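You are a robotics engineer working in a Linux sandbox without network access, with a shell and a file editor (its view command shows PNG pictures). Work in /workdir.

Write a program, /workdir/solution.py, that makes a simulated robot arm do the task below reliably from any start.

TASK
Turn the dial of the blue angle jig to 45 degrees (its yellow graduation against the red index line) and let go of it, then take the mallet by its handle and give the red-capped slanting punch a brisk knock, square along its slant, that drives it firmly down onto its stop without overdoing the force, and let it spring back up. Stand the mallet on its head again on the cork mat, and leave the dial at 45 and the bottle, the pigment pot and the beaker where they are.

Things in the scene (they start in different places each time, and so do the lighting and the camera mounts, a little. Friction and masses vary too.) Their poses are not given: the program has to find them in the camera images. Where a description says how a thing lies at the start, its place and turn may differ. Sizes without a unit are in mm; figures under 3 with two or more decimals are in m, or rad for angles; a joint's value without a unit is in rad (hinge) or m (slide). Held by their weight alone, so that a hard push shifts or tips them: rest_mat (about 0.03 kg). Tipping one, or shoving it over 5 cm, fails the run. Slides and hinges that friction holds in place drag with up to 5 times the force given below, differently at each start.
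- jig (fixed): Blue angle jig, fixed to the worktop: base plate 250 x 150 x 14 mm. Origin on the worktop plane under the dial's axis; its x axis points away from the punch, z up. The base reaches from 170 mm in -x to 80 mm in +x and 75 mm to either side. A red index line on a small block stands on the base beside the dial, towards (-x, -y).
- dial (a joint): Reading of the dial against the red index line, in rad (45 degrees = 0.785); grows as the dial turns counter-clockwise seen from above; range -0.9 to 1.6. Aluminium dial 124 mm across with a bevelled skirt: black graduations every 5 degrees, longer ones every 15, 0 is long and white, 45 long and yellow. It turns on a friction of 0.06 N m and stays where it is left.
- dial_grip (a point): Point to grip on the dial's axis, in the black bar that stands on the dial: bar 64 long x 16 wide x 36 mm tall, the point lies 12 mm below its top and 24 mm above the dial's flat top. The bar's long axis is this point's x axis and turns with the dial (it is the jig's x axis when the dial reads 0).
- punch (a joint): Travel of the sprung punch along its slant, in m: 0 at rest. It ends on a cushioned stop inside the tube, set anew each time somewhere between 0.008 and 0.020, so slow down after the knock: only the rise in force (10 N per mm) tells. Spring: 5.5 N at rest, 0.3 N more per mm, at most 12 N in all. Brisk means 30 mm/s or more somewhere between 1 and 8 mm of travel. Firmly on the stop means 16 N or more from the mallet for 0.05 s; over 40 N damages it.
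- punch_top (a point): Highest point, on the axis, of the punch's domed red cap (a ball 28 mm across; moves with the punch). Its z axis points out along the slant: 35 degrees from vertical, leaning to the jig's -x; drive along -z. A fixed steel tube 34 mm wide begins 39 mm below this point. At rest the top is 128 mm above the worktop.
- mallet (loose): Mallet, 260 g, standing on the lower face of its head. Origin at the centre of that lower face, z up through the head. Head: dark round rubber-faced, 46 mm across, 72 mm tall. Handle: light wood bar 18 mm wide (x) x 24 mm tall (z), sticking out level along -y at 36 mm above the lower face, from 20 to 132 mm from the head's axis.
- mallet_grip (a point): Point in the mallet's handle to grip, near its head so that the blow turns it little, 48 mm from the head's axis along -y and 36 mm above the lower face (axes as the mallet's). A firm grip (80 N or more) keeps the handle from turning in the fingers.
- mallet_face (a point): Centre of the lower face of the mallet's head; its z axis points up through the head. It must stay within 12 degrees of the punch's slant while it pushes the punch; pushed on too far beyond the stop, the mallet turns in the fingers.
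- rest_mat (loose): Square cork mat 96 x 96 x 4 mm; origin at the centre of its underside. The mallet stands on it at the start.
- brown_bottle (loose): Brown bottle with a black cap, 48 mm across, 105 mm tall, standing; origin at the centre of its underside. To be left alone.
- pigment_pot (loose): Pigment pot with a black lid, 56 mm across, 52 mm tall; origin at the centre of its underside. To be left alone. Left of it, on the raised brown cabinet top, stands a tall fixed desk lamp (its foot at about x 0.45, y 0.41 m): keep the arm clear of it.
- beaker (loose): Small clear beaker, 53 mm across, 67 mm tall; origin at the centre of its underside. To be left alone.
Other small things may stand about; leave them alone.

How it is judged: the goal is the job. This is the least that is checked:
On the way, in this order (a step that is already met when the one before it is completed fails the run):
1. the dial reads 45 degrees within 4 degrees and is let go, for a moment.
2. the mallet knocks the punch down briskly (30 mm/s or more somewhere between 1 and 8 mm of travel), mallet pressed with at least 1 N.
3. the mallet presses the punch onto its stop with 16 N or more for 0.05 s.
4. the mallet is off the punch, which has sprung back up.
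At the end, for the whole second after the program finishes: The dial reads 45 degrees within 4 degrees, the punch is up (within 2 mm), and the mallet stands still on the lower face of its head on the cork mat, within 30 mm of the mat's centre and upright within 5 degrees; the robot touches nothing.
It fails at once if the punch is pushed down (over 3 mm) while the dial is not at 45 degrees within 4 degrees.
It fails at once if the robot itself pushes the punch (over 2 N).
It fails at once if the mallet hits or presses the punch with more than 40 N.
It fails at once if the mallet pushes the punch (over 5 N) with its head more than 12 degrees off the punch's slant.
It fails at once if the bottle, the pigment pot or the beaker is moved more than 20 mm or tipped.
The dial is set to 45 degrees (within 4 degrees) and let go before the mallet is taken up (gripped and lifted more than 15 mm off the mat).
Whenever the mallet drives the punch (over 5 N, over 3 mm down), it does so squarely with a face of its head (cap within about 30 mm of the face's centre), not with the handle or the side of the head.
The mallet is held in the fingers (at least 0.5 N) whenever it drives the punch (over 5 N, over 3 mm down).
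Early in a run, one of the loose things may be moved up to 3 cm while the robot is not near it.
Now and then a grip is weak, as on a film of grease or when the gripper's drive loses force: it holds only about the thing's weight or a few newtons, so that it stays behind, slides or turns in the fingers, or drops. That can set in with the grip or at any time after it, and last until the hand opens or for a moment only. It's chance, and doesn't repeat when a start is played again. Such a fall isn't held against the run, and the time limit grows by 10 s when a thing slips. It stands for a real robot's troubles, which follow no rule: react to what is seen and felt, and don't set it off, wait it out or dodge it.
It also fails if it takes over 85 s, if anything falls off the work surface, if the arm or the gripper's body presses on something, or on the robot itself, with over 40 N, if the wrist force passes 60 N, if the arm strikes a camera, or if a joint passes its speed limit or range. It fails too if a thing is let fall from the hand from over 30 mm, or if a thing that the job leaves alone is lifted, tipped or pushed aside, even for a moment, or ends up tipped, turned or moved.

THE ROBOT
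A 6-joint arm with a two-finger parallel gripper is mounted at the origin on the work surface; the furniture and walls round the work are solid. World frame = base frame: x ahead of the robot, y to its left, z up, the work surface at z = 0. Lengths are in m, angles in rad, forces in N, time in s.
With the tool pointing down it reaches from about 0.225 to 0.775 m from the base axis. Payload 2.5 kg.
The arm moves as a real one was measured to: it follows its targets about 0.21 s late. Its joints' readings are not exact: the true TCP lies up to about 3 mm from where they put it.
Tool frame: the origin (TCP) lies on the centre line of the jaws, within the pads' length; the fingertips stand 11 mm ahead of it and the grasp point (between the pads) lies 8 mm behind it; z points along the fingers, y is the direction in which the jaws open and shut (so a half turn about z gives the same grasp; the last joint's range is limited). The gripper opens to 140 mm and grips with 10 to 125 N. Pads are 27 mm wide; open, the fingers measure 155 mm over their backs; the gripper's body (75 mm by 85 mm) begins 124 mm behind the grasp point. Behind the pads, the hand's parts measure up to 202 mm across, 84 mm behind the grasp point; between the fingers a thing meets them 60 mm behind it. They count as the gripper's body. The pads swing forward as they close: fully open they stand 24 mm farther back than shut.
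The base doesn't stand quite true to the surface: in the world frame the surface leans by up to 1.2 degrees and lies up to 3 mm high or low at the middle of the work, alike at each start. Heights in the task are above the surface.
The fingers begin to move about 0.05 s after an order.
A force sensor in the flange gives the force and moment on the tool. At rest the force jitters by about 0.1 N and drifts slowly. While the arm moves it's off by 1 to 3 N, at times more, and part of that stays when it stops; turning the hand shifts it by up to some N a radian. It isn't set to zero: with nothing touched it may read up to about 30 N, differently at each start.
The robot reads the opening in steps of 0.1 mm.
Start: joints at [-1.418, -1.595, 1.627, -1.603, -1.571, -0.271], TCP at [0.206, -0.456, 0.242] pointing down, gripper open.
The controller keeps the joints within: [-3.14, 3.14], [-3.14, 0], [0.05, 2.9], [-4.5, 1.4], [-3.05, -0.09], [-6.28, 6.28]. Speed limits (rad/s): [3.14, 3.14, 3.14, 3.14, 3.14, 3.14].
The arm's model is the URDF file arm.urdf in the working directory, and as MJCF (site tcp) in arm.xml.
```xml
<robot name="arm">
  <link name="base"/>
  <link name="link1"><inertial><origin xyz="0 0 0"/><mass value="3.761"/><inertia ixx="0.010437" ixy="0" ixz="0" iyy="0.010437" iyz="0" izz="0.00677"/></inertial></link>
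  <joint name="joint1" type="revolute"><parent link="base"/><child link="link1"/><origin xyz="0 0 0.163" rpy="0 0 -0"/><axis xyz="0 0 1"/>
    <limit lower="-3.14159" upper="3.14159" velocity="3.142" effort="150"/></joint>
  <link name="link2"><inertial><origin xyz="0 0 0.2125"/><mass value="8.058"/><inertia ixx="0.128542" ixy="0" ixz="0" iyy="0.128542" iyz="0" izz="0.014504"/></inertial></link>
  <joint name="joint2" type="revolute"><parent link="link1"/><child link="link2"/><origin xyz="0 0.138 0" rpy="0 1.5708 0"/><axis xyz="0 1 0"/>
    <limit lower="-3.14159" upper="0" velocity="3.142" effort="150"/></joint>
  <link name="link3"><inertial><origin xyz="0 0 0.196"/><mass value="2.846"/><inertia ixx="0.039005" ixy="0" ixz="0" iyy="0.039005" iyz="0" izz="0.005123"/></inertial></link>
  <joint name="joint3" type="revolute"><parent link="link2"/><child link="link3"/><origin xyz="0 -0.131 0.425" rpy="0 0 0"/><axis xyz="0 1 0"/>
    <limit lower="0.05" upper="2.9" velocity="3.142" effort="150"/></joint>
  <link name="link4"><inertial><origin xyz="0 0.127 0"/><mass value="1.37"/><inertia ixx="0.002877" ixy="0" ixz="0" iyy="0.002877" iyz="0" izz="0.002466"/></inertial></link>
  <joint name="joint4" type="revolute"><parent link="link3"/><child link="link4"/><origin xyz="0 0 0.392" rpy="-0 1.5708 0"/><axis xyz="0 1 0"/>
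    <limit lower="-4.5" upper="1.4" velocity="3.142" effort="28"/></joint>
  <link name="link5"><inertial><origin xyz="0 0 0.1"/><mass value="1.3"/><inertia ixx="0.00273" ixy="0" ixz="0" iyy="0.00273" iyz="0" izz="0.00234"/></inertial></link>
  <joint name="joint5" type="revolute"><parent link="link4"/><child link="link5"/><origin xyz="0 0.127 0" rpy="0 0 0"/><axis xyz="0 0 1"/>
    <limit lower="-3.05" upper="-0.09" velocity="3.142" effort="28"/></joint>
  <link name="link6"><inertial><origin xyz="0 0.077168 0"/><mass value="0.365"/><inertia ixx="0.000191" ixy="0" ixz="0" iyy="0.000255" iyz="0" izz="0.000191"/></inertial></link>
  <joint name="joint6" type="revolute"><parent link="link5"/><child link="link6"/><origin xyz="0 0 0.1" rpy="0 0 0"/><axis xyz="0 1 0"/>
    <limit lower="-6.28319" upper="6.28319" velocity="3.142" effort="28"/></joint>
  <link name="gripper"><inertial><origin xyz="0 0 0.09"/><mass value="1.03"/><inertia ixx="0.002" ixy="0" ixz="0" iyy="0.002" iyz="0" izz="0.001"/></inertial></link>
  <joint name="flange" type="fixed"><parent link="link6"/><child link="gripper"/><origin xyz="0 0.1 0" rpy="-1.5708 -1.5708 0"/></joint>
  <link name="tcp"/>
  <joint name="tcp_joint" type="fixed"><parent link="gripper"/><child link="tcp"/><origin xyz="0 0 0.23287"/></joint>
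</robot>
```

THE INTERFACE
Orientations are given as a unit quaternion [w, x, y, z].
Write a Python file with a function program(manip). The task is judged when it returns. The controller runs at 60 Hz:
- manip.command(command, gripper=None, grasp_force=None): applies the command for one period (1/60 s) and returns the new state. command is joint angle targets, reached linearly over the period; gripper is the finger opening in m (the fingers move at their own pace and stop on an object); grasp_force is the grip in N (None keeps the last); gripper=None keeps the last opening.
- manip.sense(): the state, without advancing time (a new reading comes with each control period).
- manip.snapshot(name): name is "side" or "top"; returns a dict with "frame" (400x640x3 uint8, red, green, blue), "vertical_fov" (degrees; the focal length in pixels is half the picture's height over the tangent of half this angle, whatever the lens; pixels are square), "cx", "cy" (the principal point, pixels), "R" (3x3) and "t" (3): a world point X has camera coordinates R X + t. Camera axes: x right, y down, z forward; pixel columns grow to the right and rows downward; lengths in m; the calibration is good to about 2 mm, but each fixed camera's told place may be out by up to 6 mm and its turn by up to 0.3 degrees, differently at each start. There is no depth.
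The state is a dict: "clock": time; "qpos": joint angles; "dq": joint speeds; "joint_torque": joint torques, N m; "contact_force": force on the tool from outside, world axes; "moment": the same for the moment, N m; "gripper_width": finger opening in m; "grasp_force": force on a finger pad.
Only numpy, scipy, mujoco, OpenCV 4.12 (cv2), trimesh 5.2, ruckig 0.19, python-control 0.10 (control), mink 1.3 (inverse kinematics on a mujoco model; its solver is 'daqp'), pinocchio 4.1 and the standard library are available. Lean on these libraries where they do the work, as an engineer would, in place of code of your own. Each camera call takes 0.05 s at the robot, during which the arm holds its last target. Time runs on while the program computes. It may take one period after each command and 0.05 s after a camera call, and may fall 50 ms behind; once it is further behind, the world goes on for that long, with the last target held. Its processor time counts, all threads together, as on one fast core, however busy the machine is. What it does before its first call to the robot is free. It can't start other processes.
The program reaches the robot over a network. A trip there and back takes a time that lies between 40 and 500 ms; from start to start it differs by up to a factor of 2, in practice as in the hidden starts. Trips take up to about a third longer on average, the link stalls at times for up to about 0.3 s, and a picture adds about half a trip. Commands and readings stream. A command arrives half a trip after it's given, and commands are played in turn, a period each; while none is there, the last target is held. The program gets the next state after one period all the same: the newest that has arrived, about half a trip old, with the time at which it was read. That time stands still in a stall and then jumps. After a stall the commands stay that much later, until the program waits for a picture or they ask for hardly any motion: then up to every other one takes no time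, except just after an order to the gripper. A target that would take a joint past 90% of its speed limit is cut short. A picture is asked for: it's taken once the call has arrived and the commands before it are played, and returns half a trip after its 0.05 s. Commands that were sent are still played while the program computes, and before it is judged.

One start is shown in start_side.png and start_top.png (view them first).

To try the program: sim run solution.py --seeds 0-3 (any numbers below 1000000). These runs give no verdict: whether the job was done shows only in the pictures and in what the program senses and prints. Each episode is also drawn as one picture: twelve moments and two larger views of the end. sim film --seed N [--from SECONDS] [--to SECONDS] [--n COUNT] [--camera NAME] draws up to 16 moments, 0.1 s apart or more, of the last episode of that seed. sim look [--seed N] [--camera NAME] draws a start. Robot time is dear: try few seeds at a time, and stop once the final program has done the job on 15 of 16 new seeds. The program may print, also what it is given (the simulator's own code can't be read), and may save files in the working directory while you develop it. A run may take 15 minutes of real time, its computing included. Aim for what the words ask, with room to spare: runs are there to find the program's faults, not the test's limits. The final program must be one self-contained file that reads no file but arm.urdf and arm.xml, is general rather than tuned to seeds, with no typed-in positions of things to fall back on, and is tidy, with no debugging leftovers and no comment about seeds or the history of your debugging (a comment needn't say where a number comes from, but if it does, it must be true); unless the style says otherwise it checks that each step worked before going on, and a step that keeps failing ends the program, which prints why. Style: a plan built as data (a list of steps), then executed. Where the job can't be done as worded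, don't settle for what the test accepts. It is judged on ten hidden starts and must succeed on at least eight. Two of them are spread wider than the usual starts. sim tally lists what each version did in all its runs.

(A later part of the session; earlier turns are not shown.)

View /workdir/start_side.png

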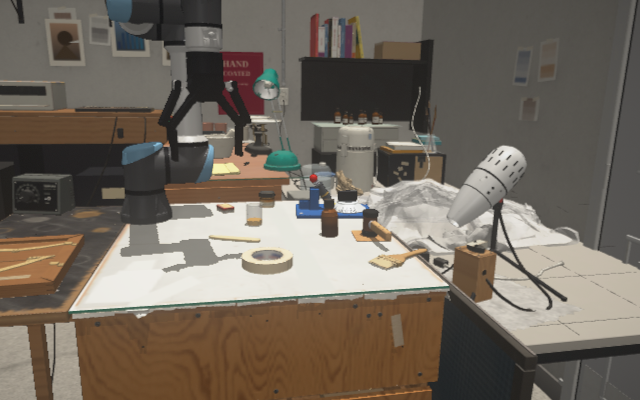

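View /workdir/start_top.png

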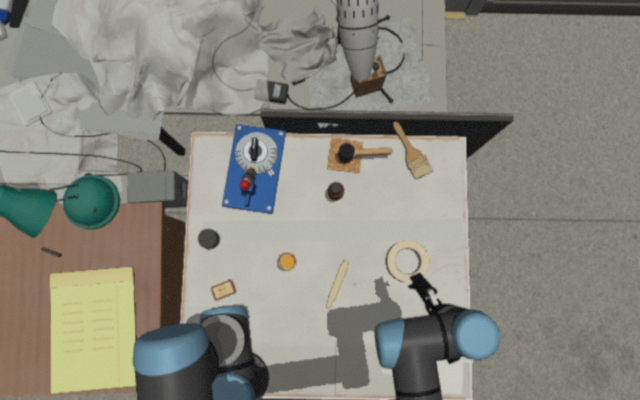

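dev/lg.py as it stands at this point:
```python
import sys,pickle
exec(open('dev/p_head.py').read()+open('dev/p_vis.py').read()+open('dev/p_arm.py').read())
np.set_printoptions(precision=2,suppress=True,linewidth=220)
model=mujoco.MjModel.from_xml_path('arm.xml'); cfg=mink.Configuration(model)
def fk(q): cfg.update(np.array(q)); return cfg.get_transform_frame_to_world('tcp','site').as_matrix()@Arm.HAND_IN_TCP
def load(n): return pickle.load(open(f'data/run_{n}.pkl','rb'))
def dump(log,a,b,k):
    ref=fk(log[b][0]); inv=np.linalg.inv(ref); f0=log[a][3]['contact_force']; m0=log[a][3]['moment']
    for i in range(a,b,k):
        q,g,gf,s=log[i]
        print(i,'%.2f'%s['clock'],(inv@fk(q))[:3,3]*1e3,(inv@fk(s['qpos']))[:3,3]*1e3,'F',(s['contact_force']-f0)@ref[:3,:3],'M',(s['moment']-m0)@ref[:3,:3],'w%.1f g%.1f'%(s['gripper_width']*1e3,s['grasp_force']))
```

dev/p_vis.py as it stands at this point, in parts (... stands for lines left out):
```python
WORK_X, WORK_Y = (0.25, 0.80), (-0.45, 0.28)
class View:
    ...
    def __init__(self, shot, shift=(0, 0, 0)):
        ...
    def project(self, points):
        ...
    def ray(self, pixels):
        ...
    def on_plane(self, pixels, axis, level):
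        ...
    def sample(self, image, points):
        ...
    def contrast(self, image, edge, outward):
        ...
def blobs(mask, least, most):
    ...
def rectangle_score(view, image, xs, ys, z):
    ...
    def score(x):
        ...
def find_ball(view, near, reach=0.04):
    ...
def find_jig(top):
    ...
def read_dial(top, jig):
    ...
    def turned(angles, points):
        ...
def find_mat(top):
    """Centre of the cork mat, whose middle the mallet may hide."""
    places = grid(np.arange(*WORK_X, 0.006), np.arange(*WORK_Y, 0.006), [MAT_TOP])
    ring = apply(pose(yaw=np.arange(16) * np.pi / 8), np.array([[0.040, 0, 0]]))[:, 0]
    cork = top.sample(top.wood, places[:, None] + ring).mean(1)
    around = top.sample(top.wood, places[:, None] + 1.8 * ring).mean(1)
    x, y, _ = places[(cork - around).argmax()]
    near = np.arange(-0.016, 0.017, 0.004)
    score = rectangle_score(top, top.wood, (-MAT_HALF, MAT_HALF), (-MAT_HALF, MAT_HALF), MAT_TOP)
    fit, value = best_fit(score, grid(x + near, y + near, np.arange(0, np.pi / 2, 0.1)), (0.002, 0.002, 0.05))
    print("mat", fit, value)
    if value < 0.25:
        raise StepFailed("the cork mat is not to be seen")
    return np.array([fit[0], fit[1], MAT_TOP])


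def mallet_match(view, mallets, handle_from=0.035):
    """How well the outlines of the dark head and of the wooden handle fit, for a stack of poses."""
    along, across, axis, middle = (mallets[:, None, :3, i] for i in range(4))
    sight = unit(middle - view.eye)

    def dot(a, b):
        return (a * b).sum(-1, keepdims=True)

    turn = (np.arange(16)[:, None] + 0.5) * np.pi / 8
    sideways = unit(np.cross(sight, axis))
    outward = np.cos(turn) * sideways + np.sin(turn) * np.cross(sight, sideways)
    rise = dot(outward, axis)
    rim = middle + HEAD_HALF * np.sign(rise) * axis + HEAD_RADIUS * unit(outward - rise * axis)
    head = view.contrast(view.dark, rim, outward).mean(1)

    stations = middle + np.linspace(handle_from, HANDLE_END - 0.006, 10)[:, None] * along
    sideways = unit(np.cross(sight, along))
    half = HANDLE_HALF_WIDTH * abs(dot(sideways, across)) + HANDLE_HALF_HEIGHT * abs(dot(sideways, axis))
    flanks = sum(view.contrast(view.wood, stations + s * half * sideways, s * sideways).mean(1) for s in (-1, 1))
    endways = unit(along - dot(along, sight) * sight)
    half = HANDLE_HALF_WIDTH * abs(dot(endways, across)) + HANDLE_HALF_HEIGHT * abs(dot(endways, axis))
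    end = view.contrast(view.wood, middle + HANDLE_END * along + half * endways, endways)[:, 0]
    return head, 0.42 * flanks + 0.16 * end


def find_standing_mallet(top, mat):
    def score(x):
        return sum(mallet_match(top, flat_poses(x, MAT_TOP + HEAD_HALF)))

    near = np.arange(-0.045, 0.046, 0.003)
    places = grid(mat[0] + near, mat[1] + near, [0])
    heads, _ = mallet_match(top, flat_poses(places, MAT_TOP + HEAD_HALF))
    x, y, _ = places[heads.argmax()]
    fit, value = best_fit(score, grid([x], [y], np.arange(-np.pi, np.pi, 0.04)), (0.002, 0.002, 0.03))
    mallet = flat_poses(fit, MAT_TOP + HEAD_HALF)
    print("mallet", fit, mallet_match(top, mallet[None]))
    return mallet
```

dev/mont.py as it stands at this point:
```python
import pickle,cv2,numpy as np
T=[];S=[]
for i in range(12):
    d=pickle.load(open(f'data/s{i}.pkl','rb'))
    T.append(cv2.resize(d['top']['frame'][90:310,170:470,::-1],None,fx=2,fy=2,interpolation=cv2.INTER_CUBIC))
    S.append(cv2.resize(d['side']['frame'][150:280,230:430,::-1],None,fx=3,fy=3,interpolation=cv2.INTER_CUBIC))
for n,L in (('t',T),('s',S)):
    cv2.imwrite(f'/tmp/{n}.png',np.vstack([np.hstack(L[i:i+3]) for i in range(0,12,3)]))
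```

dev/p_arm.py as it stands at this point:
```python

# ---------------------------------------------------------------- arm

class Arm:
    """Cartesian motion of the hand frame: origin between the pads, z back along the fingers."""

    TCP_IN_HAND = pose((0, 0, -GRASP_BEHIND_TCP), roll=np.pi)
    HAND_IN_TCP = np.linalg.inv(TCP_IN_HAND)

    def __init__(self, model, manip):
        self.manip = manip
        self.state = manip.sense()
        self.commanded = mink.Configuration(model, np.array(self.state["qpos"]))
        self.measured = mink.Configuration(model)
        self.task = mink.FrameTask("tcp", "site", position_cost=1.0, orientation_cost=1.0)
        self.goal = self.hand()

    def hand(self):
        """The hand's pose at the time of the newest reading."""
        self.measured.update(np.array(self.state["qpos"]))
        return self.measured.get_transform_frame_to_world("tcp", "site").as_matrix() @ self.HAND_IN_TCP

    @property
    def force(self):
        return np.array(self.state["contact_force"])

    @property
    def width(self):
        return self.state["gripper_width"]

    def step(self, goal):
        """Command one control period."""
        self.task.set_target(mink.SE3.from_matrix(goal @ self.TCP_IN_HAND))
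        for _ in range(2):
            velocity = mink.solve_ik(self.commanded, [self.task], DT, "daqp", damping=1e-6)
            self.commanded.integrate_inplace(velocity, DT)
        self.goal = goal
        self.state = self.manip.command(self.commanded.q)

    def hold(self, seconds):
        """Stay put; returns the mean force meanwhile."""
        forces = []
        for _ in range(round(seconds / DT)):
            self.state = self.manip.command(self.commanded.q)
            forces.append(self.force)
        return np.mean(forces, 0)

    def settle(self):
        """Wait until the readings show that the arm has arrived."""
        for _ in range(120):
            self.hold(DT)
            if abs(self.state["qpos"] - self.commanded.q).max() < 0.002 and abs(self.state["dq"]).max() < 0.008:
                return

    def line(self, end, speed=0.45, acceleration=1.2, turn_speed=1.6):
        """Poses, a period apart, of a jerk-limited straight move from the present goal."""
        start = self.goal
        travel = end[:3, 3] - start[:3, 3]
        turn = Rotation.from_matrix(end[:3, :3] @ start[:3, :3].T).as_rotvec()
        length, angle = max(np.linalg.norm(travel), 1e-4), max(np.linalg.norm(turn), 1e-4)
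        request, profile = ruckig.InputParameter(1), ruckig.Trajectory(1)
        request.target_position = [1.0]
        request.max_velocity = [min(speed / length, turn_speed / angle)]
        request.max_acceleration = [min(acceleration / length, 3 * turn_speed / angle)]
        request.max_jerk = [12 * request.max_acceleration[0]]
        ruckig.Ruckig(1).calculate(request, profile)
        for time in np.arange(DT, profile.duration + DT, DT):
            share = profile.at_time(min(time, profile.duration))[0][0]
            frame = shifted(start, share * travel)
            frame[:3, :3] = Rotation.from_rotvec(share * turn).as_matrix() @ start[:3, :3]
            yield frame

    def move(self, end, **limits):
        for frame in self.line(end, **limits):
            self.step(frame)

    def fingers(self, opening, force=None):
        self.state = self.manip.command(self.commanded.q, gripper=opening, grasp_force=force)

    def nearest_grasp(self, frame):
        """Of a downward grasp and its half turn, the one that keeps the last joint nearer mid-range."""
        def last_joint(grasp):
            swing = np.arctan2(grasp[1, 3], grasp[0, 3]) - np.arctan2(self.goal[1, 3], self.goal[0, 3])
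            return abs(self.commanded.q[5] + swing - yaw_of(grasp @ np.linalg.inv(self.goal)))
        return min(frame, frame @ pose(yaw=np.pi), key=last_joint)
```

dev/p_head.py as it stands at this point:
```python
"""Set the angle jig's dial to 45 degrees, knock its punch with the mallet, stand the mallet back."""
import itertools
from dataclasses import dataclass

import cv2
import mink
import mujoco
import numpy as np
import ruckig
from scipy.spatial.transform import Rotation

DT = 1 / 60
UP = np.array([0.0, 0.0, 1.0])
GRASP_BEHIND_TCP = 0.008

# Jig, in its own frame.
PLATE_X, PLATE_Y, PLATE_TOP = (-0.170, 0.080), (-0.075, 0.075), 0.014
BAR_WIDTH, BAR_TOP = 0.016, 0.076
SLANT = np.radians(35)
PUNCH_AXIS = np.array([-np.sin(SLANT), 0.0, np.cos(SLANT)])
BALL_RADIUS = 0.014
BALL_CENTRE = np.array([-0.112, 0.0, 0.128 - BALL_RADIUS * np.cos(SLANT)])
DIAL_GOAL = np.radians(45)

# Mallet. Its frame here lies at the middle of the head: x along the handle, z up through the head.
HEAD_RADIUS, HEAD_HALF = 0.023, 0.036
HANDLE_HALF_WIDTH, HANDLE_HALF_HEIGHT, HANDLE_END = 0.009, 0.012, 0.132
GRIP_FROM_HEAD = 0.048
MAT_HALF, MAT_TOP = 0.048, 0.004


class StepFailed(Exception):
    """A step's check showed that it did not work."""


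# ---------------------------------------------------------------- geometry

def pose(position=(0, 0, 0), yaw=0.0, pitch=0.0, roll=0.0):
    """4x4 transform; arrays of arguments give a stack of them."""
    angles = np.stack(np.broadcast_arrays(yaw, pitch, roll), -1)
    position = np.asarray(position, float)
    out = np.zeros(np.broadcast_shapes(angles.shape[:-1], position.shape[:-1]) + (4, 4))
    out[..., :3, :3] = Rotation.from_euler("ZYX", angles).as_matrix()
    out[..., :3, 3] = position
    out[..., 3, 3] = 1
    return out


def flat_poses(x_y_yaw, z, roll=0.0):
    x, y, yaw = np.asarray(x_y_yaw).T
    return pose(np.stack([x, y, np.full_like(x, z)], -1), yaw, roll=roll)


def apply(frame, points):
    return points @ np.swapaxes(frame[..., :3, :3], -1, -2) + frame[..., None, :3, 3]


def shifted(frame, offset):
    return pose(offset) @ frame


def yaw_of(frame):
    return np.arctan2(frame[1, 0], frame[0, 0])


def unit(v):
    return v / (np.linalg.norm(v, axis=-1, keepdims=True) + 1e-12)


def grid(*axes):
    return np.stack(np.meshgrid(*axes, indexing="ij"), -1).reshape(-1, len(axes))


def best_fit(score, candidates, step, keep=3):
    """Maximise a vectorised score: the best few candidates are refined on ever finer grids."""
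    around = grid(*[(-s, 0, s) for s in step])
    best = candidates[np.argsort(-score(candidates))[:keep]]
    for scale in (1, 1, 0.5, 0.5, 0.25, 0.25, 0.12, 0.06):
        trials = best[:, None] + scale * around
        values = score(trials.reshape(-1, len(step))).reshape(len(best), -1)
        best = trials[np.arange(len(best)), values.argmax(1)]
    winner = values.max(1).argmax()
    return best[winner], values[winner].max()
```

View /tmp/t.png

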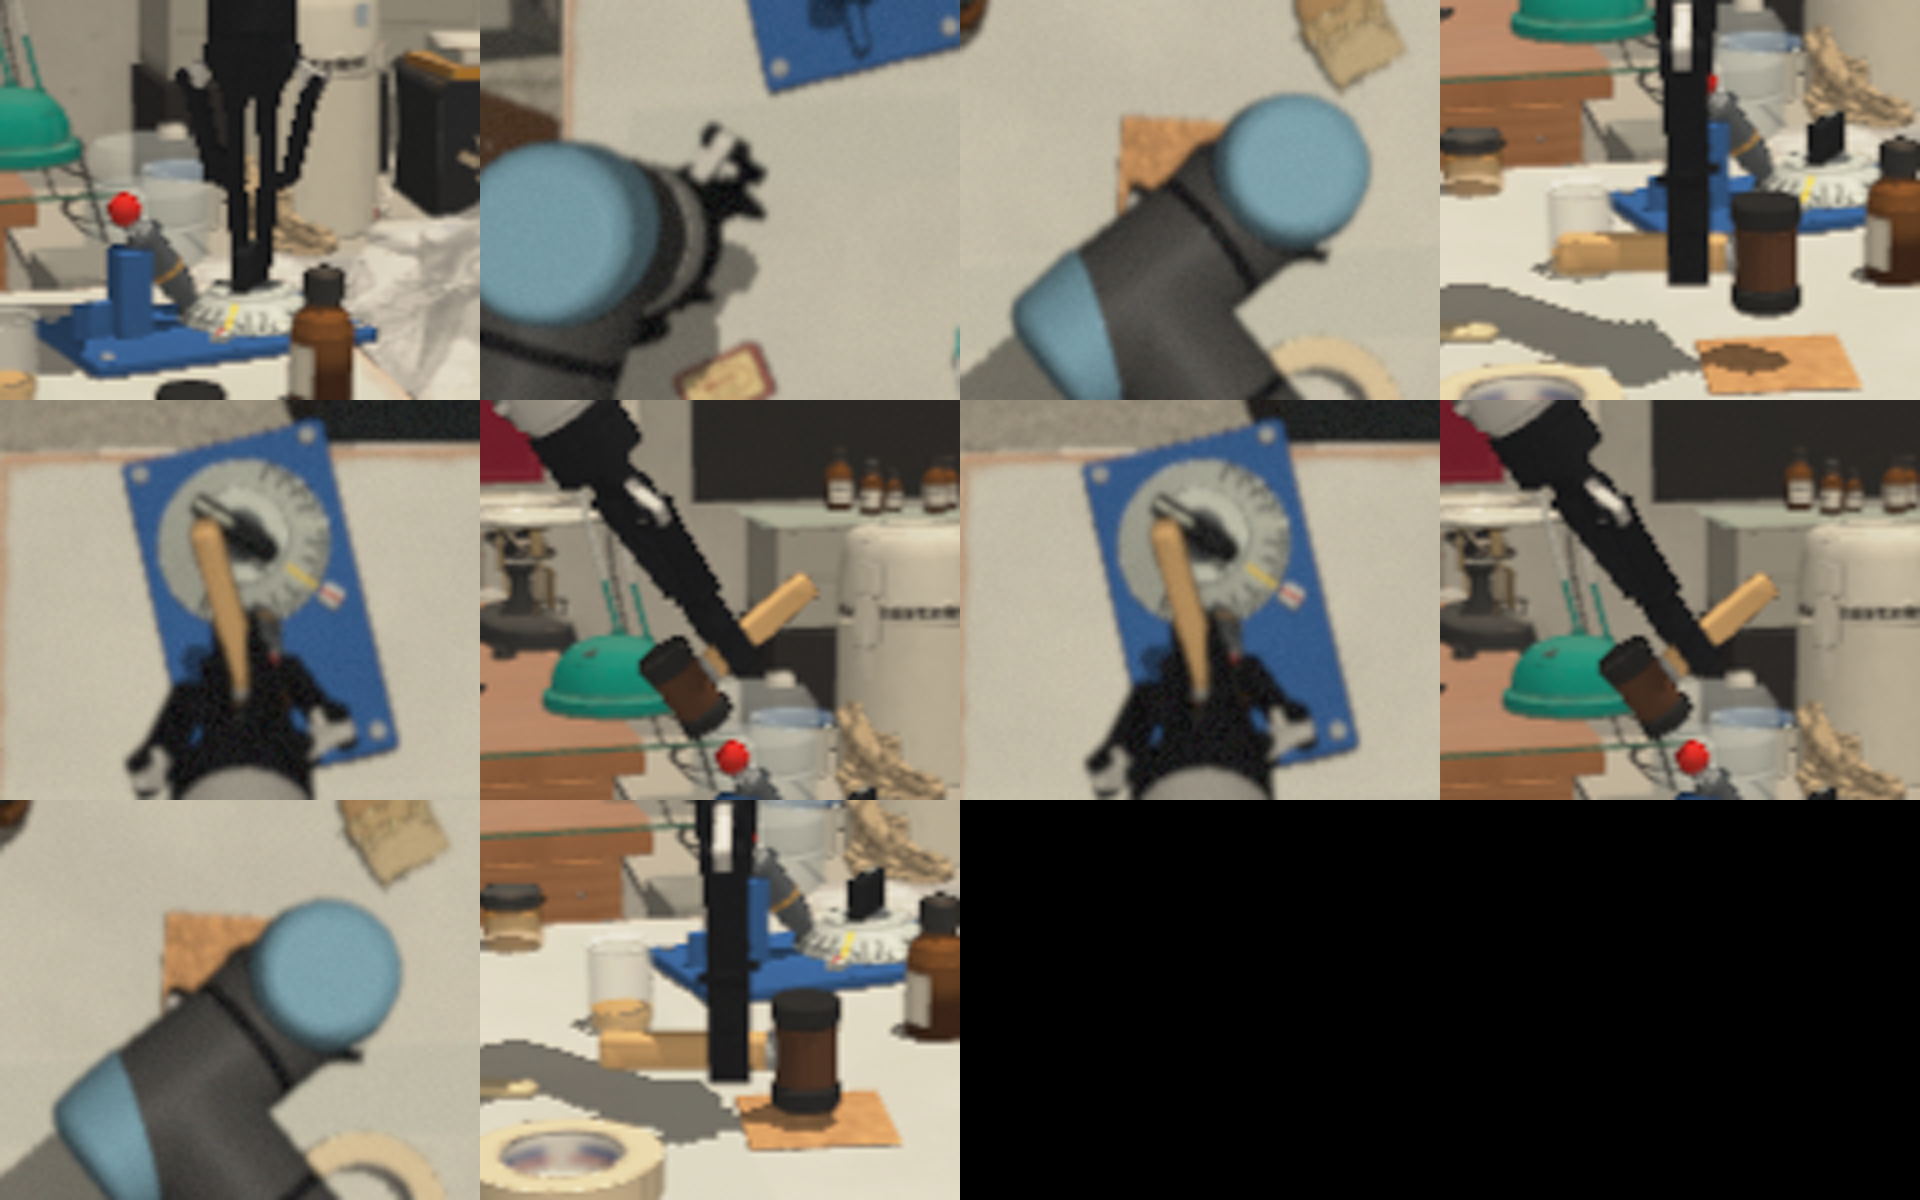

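```bash
cd /workdir; python - <<'E'
s=open('dev/p_vis.py').read()
s=s[:s.index('def find_standing_mallet')]
s=s.replace('    print("mat", fit, value)\n','').replace("def mallet_match(view, mallets, handle_from=0.035):","def mallet_match(view, mallets):").replace("np.linspace(handle_from,","np.linspace(0.035,")
s+='''def find_mallet(top):
    """Pose of the mallet on the worktop, and whether it stands on its head or lies on its side."""
    places = grid(np.arange(*WORK_X, 0.005), np.arange(*WORK_Y, 0.005), [HEAD_HALF])
    ring = apply(pose(yaw=np.arange(8) * np.pi / 4), np.array([[0.015, 0, 0]]))[:, 0]
    places = places[top.sample(top.dark, places[:, None] + ring).min(1) > 0.4]
    if not len(places):
        raise StepFailed("the mallet is not to be seen")
    headings = np.arange(-np.pi, np.pi, 0.08)
    reach = apply(pose(yaw=headings), grid([0.075, 0.1, 0.12], [0], [0]))
    handles = np.stack([top.sample(top.wood, places + spot).min(0) for spot in reach[:, :, None]], 1)
    rows, columns = np.nonzero(handles > 0.35)
    candidates = np.c_[places[rows, :2], headings[columns]]
    if not len(candidates):
        raise StepFailed("the mallet is not to be seen")
    fits = []
    for standing, height, roll in ((True, MAT_TOP + HEAD_HALF, 0), (False, HEAD_RADIUS, np.pi / 2)):
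        def score(x):
            head, handle = mallet_match(top, flat_poses(x, height, roll))
            return np.sqrt(np.clip(head, 0, None) * np.clip(handle, 0, None))
        fit, value = best_fit(score, candidates, (0.003, 0.003, 0.04), keep=6)
        fits.append((value, flat_poses(fit, height, roll), standing))
    print("mallet", len(candidates), [f[0] for f in fits])
    value, mallet, standing = max(fits, key=lambda fit: fit[0])
    if value < 0.25:
        raise StepFailed("the mallet is not to be seen")
    return mallet, standing


def held_pose(hold):
    """The mallet in the frame of its grip, from its pitch in the fingers and its slide along x and z."""
    pitch, x, z = np.asarray(hold, float).T
    return pose(pitch=pitch) @ pose(np.stack([x - GRIP_FROM_HEAD, 0 * x, z], -1))


def find_hold(side, grip, expected):
    """How the mallet sits in the fingers; what the picture leaves open stays as expected."""
    def score(holds):
        head, handle = mallet_match(side, grip @ held_pose(holds))
        return head + 1.5 * handle - np.linalg.norm((holds - expected) * (0.1, 3, 3), axis=1)

    holds = grid(np.radians(np.arange(-90, 41, 5)), np.arange(-0.07, 0.016, 0.007), np.arange(-0.018, 0.019, 0.006))
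    hold, value = best_fit(score, holds, (0.04, 0.003, 0.003), keep=6)
    print("hold", np.degrees(hold[0]), hold[1:] * 1000, value, mallet_match(side, grip @ held_pose(hold[None])))
    return hold

'''
open('dev/p_vis.py','w').write(s)
E
cat > dev/t4.py <<'E'
exec(open('dev/lg.py').read())
import time
np.set_printoptions(precision=3)
for i in range(12):
    d=pickle.load(open(f'data/s{i}.pkl','rb')); v=View(d['top']); t=time.process_time(); m,s=find_mallet(v); print(m[:2,3],yaw_of(m),s,time.process_time()-t)
log,pics,marks=load(7384205447); M={n:i for i,n in marks}
def avg(i,k): return np.mean([l[3][k] for l in log[i-6:i]],0)
H=fk(log[M['lifted']][0])
for n in ('20','110','lifted','over','open'):
    print(n,(avg(M[n],'contact_force')-avg(M['at mallet'],'contact_force'))@H[:3,:3],(avg(M[n],'moment')-avg(M['at mallet'],'moment'))@H[:3,:3])
print(yaw_of(H))
for i,n,p in pics[5:]:
    if n=='side':
        g=fk(log[i-1][3]['qpos'])
        if abs((yaw_of(H)-2.92+np.pi)%(2*np.pi)-np.pi)>1: g=g@pose(yaw=np.pi)
        t=time.process_time(); find_hold(View(p,(-.005,0,.0085)),g,np.zeros(3)); print(time.process_time()-t)
E
OMP_NUM_THREADS=1 python dev/t4.py
```

```text
mallet 6912 [np.float32(0.580905), np.float32(0.24965078)]
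[ 0.449 -0.2  ] -2.3467926535897923 True 0.197938815
mallet 7235 [np.float32(0.5131918), np.float32(0.2500152)]
[ 0.487 -0.378] 2.923207346410212 True 0.19620603299999995
mallet 5832 [np.float32(0.60497636), np.float32(0.25714573)]
[ 0.457 -0.273] -2.3915926535897927 True 0.16738302700000007
mallet 5963 [np.float32(0.5947562), np.float32(0.21126646)]
[ 0.542 -0.242] -1.7439926535897918 True 0.169134624
mallet 6188 [np.float32(0.6369914), np.float32(0.27571592)]
[ 0.451 -0.182] -0.786392653589791 True 0.178831607
mallet 5308 [np.float32(0.5118835), np.float32(0.3145702)]
[ 0.52  -0.397] -2.073992653589792 True 0.15777144099999996
mallet 6432 [np.float32(0.4396019), np.float32(0.20180392)]
[ 0.576 -0.323] -1.3443926535897917 True 0.18349885300000013
mallet 5217 [np.float32(0.58738196), np.float32(0.29335672)]
[ 0.518 -0.323] -2.159192653589792 True 0.15589382200000013
mallet 1110 [np.float32(0.5441219), np.float32(0.3020525)]
[ 0.478 -0.376] -2.146392653589792 True 0.07869469099999993
mallet 6049 [np.float32(0.4770524), np.float32(0.31567538)]
[ 0.611 -0.319] -2.121592653589792 True 0.172626921
mallet 4463 [np.float32(0.47338697), np.float32(0.30177206)]
[ 0.547 -0.35 ] -1.946392653589792 True 0.14056443600000001
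mallet 5659 [np.float32(0.6167139), np.float32(0.29046604)]
[ 0.489 -0.313] -2.076392653589792 True 0.1691271200000002
20 [-0.38  -0.142  1.69 ] [-0.102 -0.06   0.005]
110 [-1.9    0.455  5.813] [0.174 0.354 0.014]
lifted [-0.358  0.038 -2.873] [0.001 0.115 0.003]
over [-0.519 -0.594 -2.849] [-0.006  0.111 -0.007]
open [-0.593  0.084  0.256] [ 0.003  0.007 -0.003]
-0.21888530717958185
hold -0.019110285346011713 [1.68 3.  ] 1.227087270070248 (array([0.64], dtype=float32), array([0.398], dtype=float32))
0.14870562200000004
hold 0.2979380534680281 [3.25 1.5 ] 1.5832350855979713 (array([0.85], dtype=float32), array([0.496], dtype=float32))
0.0500390369999999
hold 0.4316398978402044 [3.36 1.68] 1.5868941811793027 (array([0.856], dtype=float32), array([0.495], dtype=float32))
0.04914151500000008
hold -1.3025357464390557 [0.75 2.25] 1.2647392102579489 (array([0.68], dtype=float32), array([0.395], dtype=float32))
0.049199597999999956
```

```bash
cd /workdir; python - <<'E'
s=open('dev/p_arm.py').read()
s=s.replace('''    def __init__(self, model, manip):''','''    MAX_JOINT_STEP = 0.7 * 3.14 * DT
    STIFFEST_CONTACT = 1e4  # N/m

    def __init__(self, model, manip):''').replace("np.linalg.inv(TCP_IN_HAND)\n\n","np.linalg.inv(TCP_IN_HAND)\n")
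a=s.index('    @property\n    def force'); b=s.index('    def settle')
s=s[:a]+'''    def forward_speed(self):
        self.measured.update(np.array(self.state["qpos"]))
        return (self.measured.get_frame_jacobian("tcp", "site") @ self.state["dq"])[2]

    @property
    def force(self):
        return np.array(self.state["contact_force"])

    @property
    def width(self):
        return self.state["gripper_width"]

    def step(self, goal, opening=None):
        """Command a pose for one period, or for more if a joint would otherwise be too fast."""
        before = self.commanded.q
        self.task.set_target(mink.SE3.from_matrix(goal @ self.TCP_IN_HAND))
        for _ in range(2):
            velocity = mink.solve_ik(self.commanded, [self.task], DT, "daqp", damping=1e-6)
            self.commanded.integrate_inplace(velocity, DT)
        if np.linalg.norm(self.task.compute_error(self.commanded)) > 0.002:
            self.commanded.update(before)
            raise StepFailed("the pose is out of reach")
        self.goal = goal
        periods = int(abs(self.commanded.q - before).max() / self.MAX_JOINT_STEP) + 1
        for q in np.linspace(before, self.commanded.q, periods + 1)[1:]:
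            self.state = self.manip.command(q, gripper=opening)

    def wait(self, done, seconds):
        """Stay put until `done()`; False if the time runs out first."""
        for _ in range(round(seconds / DT)):
            self.state = self.manip.command(self.commanded.q)
            if done():
                return True
        return False

    def wrench(self):
        """Force and moment, averaged over a moment at rest."""
        readings = []
        for _ in range(8):
            self.state = self.manip.command(self.commanded.q)
            readings.append((self.state["contact_force"], self.state["moment"]))
        return np.mean(readings, 0)

'''+s[b:]
a=s.index('        for _ in range(120)'); b=s.index('    def line')
s=s[:a]+'''        self.wait(lambda: abs(self.state["qpos"] - self.commanded.q).max() < 0.002
                  and abs(self.state["dq"]).max() < 0.01, 2.0)

    def last_joint_at(self, frame):
        """Roughly where the last joint ends up after the shortest turn to a pose."""
        swing = np.arctan2(frame[1, 3], frame[0, 3]) - np.arctan2(self.goal[1, 3], self.goal[0, 3])
        return self.commanded.q[5] + swing - Rotation.from_matrix(frame[:3, :3] @ self.goal[:3, :3].T).as_rotvec()[2]

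'''+s[b:]
s=s.replace('''.as_rotvec()
        length,''','''.as_rotvec()
        if abs(self.last_joint_at(end)) > 5.8 and abs(turn[2]) > 2:
            turn -= 2 * np.pi * unit(turn)
        length,''').replace("turn_speed=1.6","turn_speed=1.5")
a=s.index('    def fingers')
s=s[:a]+'''    def creep(self, direction, origin, zero, ceiling):
        """Advance along a direction, yielding the travel from `origin` and the opposing force.

        The target never leads the newest reading by more than would raise the force to `ceiling`
        against the stiffest contact, so late readings slow the advance but cannot cause overshoot.
        """
        for _ in range(round(12 / DT)):
            travel = (self.hand()[:3, 3] - origin) @ direction
            push = (zero - self.force) @ direction
            yield travel, push
            room = travel + (ceiling - push) / self.STIFFEST_CONTACT - (self.goal[:3, 3] - origin) @ direction
            self.step(shifted(self.goal, direction * np.clip(room, 0, 0.012 * DT)))

    def feel_for(self, direction, reach, firmness):
        """Creep until something resists with `firmness`; returns the commanded pose of that contact."""
        self.settle()
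        start, zero = self.goal, self.wrench()[0]
        for travel, push in self.creep(direction, self.hand()[:3, 3], zero, ceiling=22):
            if push > firmness:
                return shifted(start, direction * travel)
            if travel > reach:
                break
        raise StepFailed("nothing was felt where contact was due")

    def give_way(self, frame):
        """The pose, moved sideways towards where the hand is being pushed."""
        frame = frame.copy()
        frame[:2, 3] = self.goal[:2, 3] + 0.2 * (self.hand()[:2, 3] - self.goal[:2, 3])
        return frame

    def fingers(self, opening, force=None):
        self.state = self.manip.command(self.commanded.q, gripper=opening, grasp_force=force)

    def close_gently(self, force):
        """Shut the fingers slowly, so that the first pad to touch does not strike."""
        self.fingers(None, force)
        for opening in np.arange(self.width, 0.008, -0.07 * DT):
            self.step(self.goal, opening)
        self.fingers(0.0)

    def nearest_grasp(self, frame):
        """Of a downward grasp and its half turn, the one that keeps the last joint nearer mid-range."""
        return min(frame, frame @ pose(yaw=np.pi), key=lambda grasp: abs(self.last_joint_at(grasp)))

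'''
open('dev/p_arm.py','w').write(s)
E
cat > dev/p_job.py <<'E'

# ---------------------------------------------------------------- the job

TRAVEL_HEIGHT = 0.20
LOOKOUT = (0.32, 0.05, 0.22)  # leaves the top camera a clear view of the work
OPENING = 0.052
DIAL_TOLERANCE = np.radians(2.2)
STAND_OFF, WIND_UP, KNOCK_DEPTH, DEEPEST = 0.045, 0.010, 0.008, 0.026
BRISK, FIRM, PRESS_CEILING = 0.035, 21.0, 30.0


class Job:
    """What is known of the scene so far, and the actions that the plan is made of."""

    def __init__(self, arm):
        self.arm = arm
        self.shift = {"top": np.zeros(3), "side": np.zeros(3)}
        self.jig = self.dial = self.side_of_ball = None
        self.mat = self.mallet = None
        self.grip_in_hand = None  # None while the mallet is not held
        self.hold = np.zeros(3)
        self.contact = None
        self.knocked = False

    def view(self, camera):
        return View(self.arm.manip.snapshot(camera), self.shift[camera])

    @property
    def ball(self):
        return apply(self.jig, BALL_CENTRE)[0]

    @property
    def punch_axis(self):
        return self.jig[:3, :3] @ PUNCH_AXIS

    def mallet_is_home(self):
        return np.linalg.norm((self.mallet[:3, 3] - self.mat)[:2]) < 0.022

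    def correct_position(self, offset):
        """The jig, and with it all that the top camera shows, lies `offset` from where it was thought."""
        self.jig = shifted(self.jig, offset)
        self.shift["top"] = self.shift["top"] + offset
        self.shift["side"] = self.shift["side"] + offset

    # -- getting about

    def rise(self):
        self.arm.move(shifted(self.arm.goal, UP * max(TRAVEL_HEIGHT - self.arm.goal[2, 3], 0)))

    def come_down_to(self, frame):
        self.arm.move(shifted(frame, UP * (TRAVEL_HEIGHT - frame[2, 3])))
        self.arm.move(frame, speed=0.25)
        self.arm.settle()

    def withdraw(self):
        """Take the arm out of the top camera's way."""
        if not np.allclose(self.arm.goal[:3, 3], LOOKOUT):
            self.rise()
            self.arm.move(pose(LOOKOUT, yaw_of(self.arm.goal)))
            self.arm.wait(lambda: np.linalg.norm(self.arm.hand()[:3, 3] - LOOKOUT) < 0.03, 2.0)

    def let_go(self):
        self.arm.fingers(OPENING)
        self.grip_in_hand = None
        if not self.arm.wait(lambda: self.arm.width > OPENING - 0.008, 3.0):
            raise StepFailed("the fingers do not open")

    def let_go_and_withdraw(self):
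        self.let_go()
        self.withdraw()

    # -- the dial

    def survey(self):
        top, side = self.view("top"), self.view("side")
        self.jig = find_jig(top)
        self.dial = read_dial(top, self.jig)
        pixel = find_ball(side, self.ball)
        if pixel is None:
            raise StepFailed("the side camera does not show the punch's cap")
        # The cameras are brought to agree on the cap; along x each is trusted half.
        disagreement = side.on_plane(pixel, 1, self.ball[1]) - self.ball
        self.shift["side"] = self.shift["side"] - disagreement
        self.correct_position(disagreement * (0.5, 0, 0))

    def centre_on_bar(self, zero):
        """Give way until the bar no longer pushes the hand aside; returns the hand's pose."""
        arm = self.arm
        for _ in range(round(5 / DT)):
            arm.step(arm.give_way(arm.goal))
            if arm.width < BAR_WIDTH - 0.006:
                raise StepFailed("the fingers closed on nothing")
            if (arm.width < BAR_WIDTH + 0.001 and abs(arm.state["dq"]).max() < 0.02
                    and np.linalg.norm((arm.hand() - arm.goal)[:2, 3]) < 0.0004
                    and abs((arm.force - zero) @ arm.goal[:3, 1]) < 5):
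                return arm.hand()
        if arm.width > BAR_WIDTH + 0.003:
            raise StepFailed("the fingers do not close on the bar")
        return arm.hand()

    def turn_dial(self):
        arm = self.arm
        arm.fingers(OPENING + 0.008)
        self.come_down_to(arm.nearest_grasp(self.jig @ pose((0, 0, BAR_TOP - 0.005), self.dial)))
        zero = arm.wrench()[0]
        arm.close_gently(10)
        before = self.centre_on_bar(zero)
        arm.fingers(0.0, 60)
        for frame in arm.line(arm.goal @ pose(yaw=DIAL_GOAL - self.dial), turn_speed=0.5):
            arm.step(arm.give_way(frame))
            if np.linalg.norm((arm.force - zero)[:2]) > 25:
                self.centre_on_bar(zero)
        after = self.centre_on_bar(zero)
        self.let_go()
        # The bar's centre line, felt before and after the turn, crosses itself on the dial's axis.
        normals = np.array([before[:2, 1], after[:2, 1]])
        misses = [hand[:2, 1] @ (hand - self.jig)[:2, 3] for hand in (before, after)]
        offset = np.linalg.solve(normals.T @ normals + 0.02 * np.eye(2), normals.T @ misses)
        print("DBG offset", offset * 1000, self.shift, np.degrees(self.dial))
        self.correct_position(np.append(offset, 0))

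    def check_dial(self):
        self.withdraw()
        self.dial = read_dial(self.view("top"), self.jig)
        print(f"  the dial reads {np.degrees(self.dial):.1f} degrees")
        if abs(self.dial - DIAL_GOAL) > DIAL_TOLERANCE:
            raise StepFailed("the dial is not at 45 degrees")

    # -- the mallet

    def locate_mallet(self):
        self.withdraw()
        top = self.view("top")
        self.mat = find_mat(top)
        self.mallet, standing = find_mallet(top)
        if not standing:
            raise StepFailed("the mallet lies on its side")

    def take_mallet(self):
        arm = self.arm
        grip = self.mallet @ pose((GRIP_FROM_HEAD, 0, 0))
        hand = arm.nearest_grasp(grip)
        self.come_down_to(hand)
        empty = arm.wrench()[1]
        arm.close_gently(20)
        arm.wait(lambda: arm.width < 2 * HANDLE_HALF_WIDTH + 0.001, 1.5)
        arm.fingers(0.0, 125)
        if not arm.wait(lambda: arm.state["grasp_force"] > 90, 1.5) or arm.width < 0.010:
            raise StepFailed("the fingers have no firm hold of the handle")
        arm.move(shifted(hand, UP * 0.012), speed=0.06)
        arm.settle()
        weight_moment = (empty - arm.wrench()[1]) @ grip[:3, 1]
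        print("DBG moment", weight_moment, arm.width, arm.state["grasp_force"])
        if weight_moment < 0.055 or arm.width < 0.010:
            raise StepFailed("the mallet's head did not come up with the hand")
        self.grip_in_hand, self.hold = np.linalg.inv(hand) @ grip, np.zeros(3)

    def hand_for(self, mallet):
        """The hand's pose that puts the held mallet at a given pose."""
        return mallet @ np.linalg.inv(self.grip_in_hand @ held_pose(self.hold))

    def check_held(self):
        if self.arm.width < 0.010:
            self.let_go()
            raise StepFailed("the mallet has dropped out of the fingers")

    def look_at_hold(self):
        """How the mallet sits in the fingers, and whether that is as it was thought to."""
        self.arm.settle()
        side = self.view("side")
        self.arm.wait(lambda: True, DT)
        self.check_held()
        hold = find_hold(side, self.arm.hand() @ self.grip_in_hand, self.hold)
        return hold, np.all(abs(hold - self.hold) < (np.radians(5), 0.012, 0.012))

    def aim(self):
        """Bring the face square above the cap, handle up the slope so that the side camera sees its profile."""
        on_cap = self.jig @ pose(BALL_CENTRE + (BALL_RADIUS + HEAD_HALF) * PUNCH_AXIS, pitch=-SLANT)
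        self.rise()
        self.arm.move(shifted(self.hand_for(on_cap), STAND_OFF * self.punch_axis))
        hold, unchanged = self.look_at_hold()
        if not unchanged or self.arm.state["grasp_force"] < 80:
            self.hold = hold
            raise StepFailed("the mallet has slipped in the fingers")
        self.contact = self.hand_for(on_cap @ pose((-hold[1], 0, -hold[2])))

    def feel_for_cap(self):
        """A light touch finds the cap, so that the knock's depth is known to a millimetre."""
        self.arm.move(shifted(self.contact, 0.007 * self.punch_axis), speed=0.12)
        seen, self.contact = self.contact, self.arm.feel_for(-self.punch_axis, reach=0.014, firmness=3.0)
        print("DBG contact", (self.contact - seen)[:3, 3] @ self.punch_axis * 1000)

    def knock(self):
        """One stroke: briskly as far as the stop cannot be, then slowly until the force tells of the stop."""
        arm, axis = self.arm, self.punch_axis
        arm.move(shifted(self.contact, WIND_UP * axis), speed=0.08)
        arm.settle()
        zero, cap = arm.wrench()[0], arm.hand()[:3, 3] - WIND_UP * axis
        arm.move(shifted(self.contact, -KNOCK_DEPTH * axis), speed=0.09, acceleration=1.5)
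        speed, firm_since = 0.0, None
        for travel, push in arm.creep(-axis, cap, zero, PRESS_CEILING):
            if 0.0015 < travel < 0.007:
                speed = max(speed, arm.forward_speed())
            if travel > 0.004 and push < 2.5 or travel > DEEPEST:
                raise StepFailed("the mallet gives way in the fingers")
            if travel > 0.007 and speed < BRISK:
                raise StepFailed("the knock was not seen to be brisk")
            firm_since = (firm_since or arm.state["clock"]) if push > FIRM else None
            if firm_since and arm.state["clock"] - firm_since > 0.2:
                print(f"  knocked at {speed * 1000:.0f} mm/s, {push:.0f} N on the stop {travel * 1000:.0f} mm down")
                return
        raise StepFailed("the force did not rise as it does on the stop")

    def back_off(self):
        rest = STAND_OFF - (self.arm.goal - self.contact)[:3, 3] @ self.punch_axis
        self.arm.move(shifted(self.arm.goal, rest * self.punch_axis), speed=0.15)

    def check_punch(self):
        """The cap must be back up, and the mallet must not have turned under the blow."""
        self.back_off()
        hold, unchanged = self.look_at_hold()
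        side = self.view("side")
        pixel = find_ball(side, self.ball)
        if not unchanged:
            self.hold = hold
        print("DBG ball", None if pixel is None else (side.on_plane(pixel, 1, self.ball[1]) - self.ball) * 1000)
        if pixel is None or (self.ball - side.on_plane(pixel, 1, self.ball[1])) @ self.punch_axis > 0.004:
            raise StepFailed("the punch is not seen to have sprung back")
        self.knocked = True

    def stand_mallet(self):
        """Stand the mallet near the mat's centre, leaning the hand to make up for any slip."""
        arm = self.arm
        aside = (self.mallet[:3, 3] - self.mat) * (1, 1, 0)
        spot = self.mat + unit(aside) * min(np.linalg.norm(aside), 0.008) + UP * HEAD_HALF
        standing = pose(spot, yaw_of(self.mallet))
        self.check_held()
        self.rise()
        self.come_down_to(shifted(self.hand_for(standing), UP * 0.06))
        for _ in range(3):
            hold, unchanged = self.look_at_hold()
            if unchanged:
                break
            self.hold = hold
            arm.move(shifted(self.hand_for(standing), UP * 0.06))
        margin = 0.012 if self.hold.any() else 0.005
        arm.move(shifted(self.hand_for(standing), UP * margin), speed=0.15)
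        down = arm.feel_for(-UP, reach=margin + 0.015, firmness=4.0)
        print("DBG down", (down - self.hand_for(standing))[2, 3] * 1000)
        arm.move(down, speed=0.03)
        self.let_go()

    def put_mallet_back(self):
        if self.grip_in_hand is not None:
            self.stand_mallet()

    def back_off_and_put_back(self):
        self.back_off()
        hold, unchanged = self.look_at_hold()
        if not unchanged:
            self.hold = hold
        self.stand_mallet()

    def check_result(self):
        self.check_dial()
        self.locate_mallet()
        print("DBG final", (self.mallet[:3, 3] - self.mat) * 1000)
        if not self.mallet_is_home():
            raise StepFailed("the mallet does not stand near the mat's centre")


# ---------------------------------------------------------------- the plan

@dataclass(frozen=True)
class Step:
    name: str
    action: Callable
    recover: Callable = None  # run after a failure
    resume: str = None  # the step to go on from after a failure; by default this one
    needed: Callable = lambda job: True
    tries: int = 3


def knock_due(job):
    return not job.knocked


PLAN = [
    Step("survey", Job.survey, Job.withdraw),
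    Step("turn dial", Job.turn_dial, Job.let_go_and_withdraw, "survey"),
    Step("check dial", Job.check_dial, resume="turn dial", tries=4),
    Step("locate mallet", Job.locate_mallet),
    Step("take mallet", Job.take_mallet, Job.let_go, "locate mallet",
         lambda job: knock_due(job) or not job.mallet_is_home(), tries=4),
    Step("aim", Job.aim, Job.put_mallet_back, "locate mallet", knock_due),
    Step("feel for cap", Job.feel_for_cap, Job.back_off_and_put_back, "locate mallet", knock_due),
    Step("knock", Job.knock, Job.back_off_and_put_back, "locate mallet", knock_due),
    Step("check punch", Job.check_punch, Job.put_mallet_back, "locate mallet", knock_due),
    Step("stand mallet", Job.stand_mallet, Job.put_mallet_back, "locate mallet",
         lambda job: job.grip_in_hand is not None),
    Step("check result", Job.check_result, resume="check dial"),
]


def attempt(name, action, job):
    """Run an action; returns why it failed, or None."""
    print(f"{job.arm.state['clock']:5.1f} s  {name}")
    try:
        action(job)
    except StepFailed as why:
        print(f"  failed: {why}")
        return why
    return None


def execute(plan, job):
    names = [step.name for step in plan]
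    failures = Counter()
    index = 0
    while index < len(plan):
        step = plan[index]
        why = attempt(step.name, step.action, job) if step.needed(job) else None
        if why is None:
            index += 1
            continue
        if step.recover:
            attempt("recover", step.recover, job)
        failures[step.name] += 1
        if failures[step.name] == step.tries:
            print(f"Giving up: '{step.name}' failed {step.tries} times; last because {why}.")
            return
        index = names.index(step.resume or step.name)
    print("Done.")


def program(manip):
    model = mujoco.MjModel.from_xml_path("arm.xml")
    execute(PLAN, Job(Arm(model, manip)))
E
sed -i 's/^import itertools/from collections import Counter/; s/^from dataclasses import dataclass/from dataclasses import dataclass\nfrom typing import Callable/' dev/p_head.py
cat > dev/build.sh <<'E'
cd /workdir; cat dev/p_head.py dev/p_vis.py dev/p_arm.py dev/p_job.py > dev/full.py; cat dev/full.py dev/wrap.py > dev/exp.py; grep -v 'print("DBG\|print("hold"\|print("mallet"' dev/full.py > solution.py
E
sh dev/build.sh; time sim run dev/exp.py --seeds 8-11
```

```text
seed 8: ran (42.4 s, 0.05 s of it while the program computed)
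  peaks (forces smoothed over 0.04 s; joint_speed as a share of its limit): {'wrist_N': 22.96, 'joint_speed': 0.41}
  printed:
      0.0 s  survey
      0.0 s  turn dial
    DBG offset [-1.446   4.8903] {'top': array([0.0017, 0.    , 0.    ]), 'side': array([-0.0017,  0.    ,  0.0064])} -25.110282161329533
      9.8 s  check dial
      the dial reads 44.7 degrees
     12.0 s  locate mallet
    mallet 416 [np.float32(0.54069185), np.float32(0.2821706)]
     12.0 s  take mallet
    DBG moment 0.10781594569081761 0.0135 124.16405944648432
     19.2 s  aim
    hold -0.16042818263663056 [3.18 1.86] 1.1382453279708702 (array([0.5169], dtype=float32), array([0.4216], dtype=float32))
     22.9 s  feel for cap
    DBG contact -0.6012028466969858
     25.8 s  knock
      knocked at 42 mm/s, 25 N on the stop 12 mm down
     29.1 s  check punch
    hold -0.2979380534680281 [2.18 0.57] 1.234098274782215 (array([0.611], dtype=float32), array([0.4199], dtype=float32))
    DBG ball [ 0.0708  0.     -0.2847]
     30.7 s  stand mallet
    hold -1.283425461093044 [-7.39  1.68] 0.7349641316209786 (array([0.255], dtype=float32), array([0.3352], dtype=float32))
    DBG down 0.6252153772695335
     37.7 s  check result
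      the dial reads 44.7 degrees
    mallet 457 [np.float32(0.5370993), np.float32(0.31290984)]
    DBG final [-5.8   2.19 36.  ]
    Done.
    LOG data/run_7870689596.pkl
seed 9: ran (40.17 s, 0.13 s of it while the program computed)
  peaks (forces smoothed over 0.04 s; joint_speed as a share of its limit): {'wrist_N': 21.66, 'joint_speed': 0.46}
  printed:
      0.0 s  survey
      0.0 s  turn dial
    DBG offset [-0.8961  1.2388] {'top': array([-0.0071,  0.    ,  0.    ]), 'side': array([0.0071, 0.    , 0.0007])} 6.512586039282972
      7.8 s  check dial
      the dial reads 43.7 degrees
      9.9 s  locate mallet
    mallet 1626 [np.float32(0.48130387), np.float32(0.312967)]
      9.9 s  take mallet
    DBG moment 0.11816316561984037 0.012555 126.8250171674299
     16.6 s  aim
    hold -1.1459155902616465 [ 1.75 -3.93] 1.0414144773548497 (array([0.5103], dtype=float32), array([0.3628], dtype=float32))
     20.3 s  feel for cap
    DBG contact -0.562717062541865
     23.0 s  knock
      knocked at 41 mm/s, 24 N on the stop 21 mm down
     27.8 s  check punch
    hold -1.008405719430249 [ 0.61 -4.5 ] 1.0142078803576473 (array([0.4528], dtype=float32), array([0.3834], dtype=float32))
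    DBG ball [-0.0002 -0.     -0.0449]
     29.4 s  stand mallet
    hold 0.13750987083139757 [ 2.43 -8.07] 0.7480450804980945 (array([0.3851], dtype=float32), array([0.2596], dtype=float32))
    DBG down 4.724473787664926
     35.5 s  check result
      the dial reads 43.7 degrees
    mallet 1514 [np.float32(0.49153665), np.float32(0.3390439)]
    DBG final [-6.19  7.6  36.  ]
    Done.
    LOG data/run_7871317796.pkl
seed 10: ran (42.76 s, 0.16 s of it while the program computed)
  peaks (forces smoothed over 0.04 s; joint_speed as a share of its limit): {'wrist_N': 22.11, 'joint_speed': 0.41}
  printed:
      0.0 s  survey
      0.0 s  turn dial
    DBG offset [1.1064 0.9692] {'top': array([-0.0015,  0.    ,  0.    ]), 'side': array([ 0.0015,  0.    , -0.0034])} -6.983057003278707
      8.8 s  check dial
      the dial reads 44.1 degrees
     10.9 s  locate mallet
    mallet 592 [np.float32(0.46702826), np.float32(0.2996327)]
     10.9 s  take mallet
    DBG moment 0.1047643473716587 0.013365 124.31256454379763
     17.4 s  aim
    hold -0.985487407625016 [ 2.14 -0.18] 1.0448427361406094 (array([0.3319], dtype=float32), array([0.4798], dtype=float32))
     20.8 s  feel for cap
    DBG contact -2.1138774874623025
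     23.8 s  knock
      knocked at 45 mm/s, 24 N on the stop 14 mm down
     27.3 s  check punch
    hold -0.7104676659622209 [ 2.64 -0.18] 1.063033398515911 (array([0.3592], dtype=float32), array([0.4746], dtype=float32))
    DBG ball [-0.0809  0.      0.0536]
     28.8 s  stand mallet
    hold 0.0 [-17.  -3.] 0.6948487188090078 (array([0.1158], dtype=float32), array([0.4228], dtype=float32))
    hold -0.2979380534680281 [-16.82  -3.57] 0.7140843326521198 (array([0.0962], dtype=float32), array([0.412], dtype=float32))
    DBG down -2.1684664757129144
     38.1 s  check result
      the dial reads 44.1 degrees
    mallet 613 [np.float32(0.5193972), np.float32(0.29259536)]
    DBG final [-5.74 -7.31 36.  ]
    Done.
    LOG data/run_7866261239.pkl
seed 11: ran (43.03 s, 0.15 s of it while the program computed)
  peaks (forces smoothed over 0.04 s; joint_speed as a share of its limit): {'wrist_N': 23.55, 'joint_speed': 0.48}
  printed:
      0.0 s  survey
      0.0 s  turn dial
    DBG offset [5.045  3.5732] {'top': array([0.0029, 0.    , 0.    ]), 'side': array([-0.0029, -0.    , -0.0042])} -12.67848436334305
      9.1 s  check dial
      the dial reads 44.6 degrees
     11.1 s  locate mallet
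    mallet 1361 [np.float32(0.61041397), np.float32(0.32350174)]
     11.1 s  take mallet
    DBG moment 0.07754711259962752 0.013365 124.30877189413877
     17.4 s  aim
    hold -0.2559094563167834 [-0.21  0.18] 1.0728055395641498 (array([0.2768], dtype=float32), array([0.5313], dtype=float32))
     21.0 s  feel for cap
    DBG contact -1.1727525487719659
     23.9 s  knock
      knocked at 43 mm/s, 25 N on the stop 17 mm down
     27.8 s  check punch
    hold -1.875493541569879 [-0.18 -0.93] 1.1115227949754838 (array([0.2812], dtype=float32), array([0.5561], dtype=float32))
    DBG ball [ 0.0047  0.     -0.0064]
     29.4 s  stand mallet
    hold -2.5706589486453093 [-17.43  -2.25] 0.7964292303998194 (array([0.2579], dtype=float32), array([0.3974], dtype=float32))
    hold -4.289532334037778 [-19.64  -2.82] 0.8125016855360775 (array([0.2253], dtype=float32), array([0.3911], dtype=float32))
    DBG down -2.7373052732388437
     38.6 s  check result
      the dial reads 44.6 degrees
    mallet 1357 [np.float32(0.65037763), np.float32(0.29974803)]
    DBG final [ -1.31 -14.37  36.  ]
    Done.
    LOG data/run_7870440766.pkl
seed 8 drawn, picture: /workdir/pics/film_17_8.png
seed 9 drawn, picture: /workdir/pics/film_17_9.png
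seed 10 drawn, picture: /workdir/pics/film_17_10.png
seed 11 drawn, picture: /workdir/pics/film_17_11.png
4 run

real	1m39.782s
user	0m0.035s
sys	0m0.008s
```

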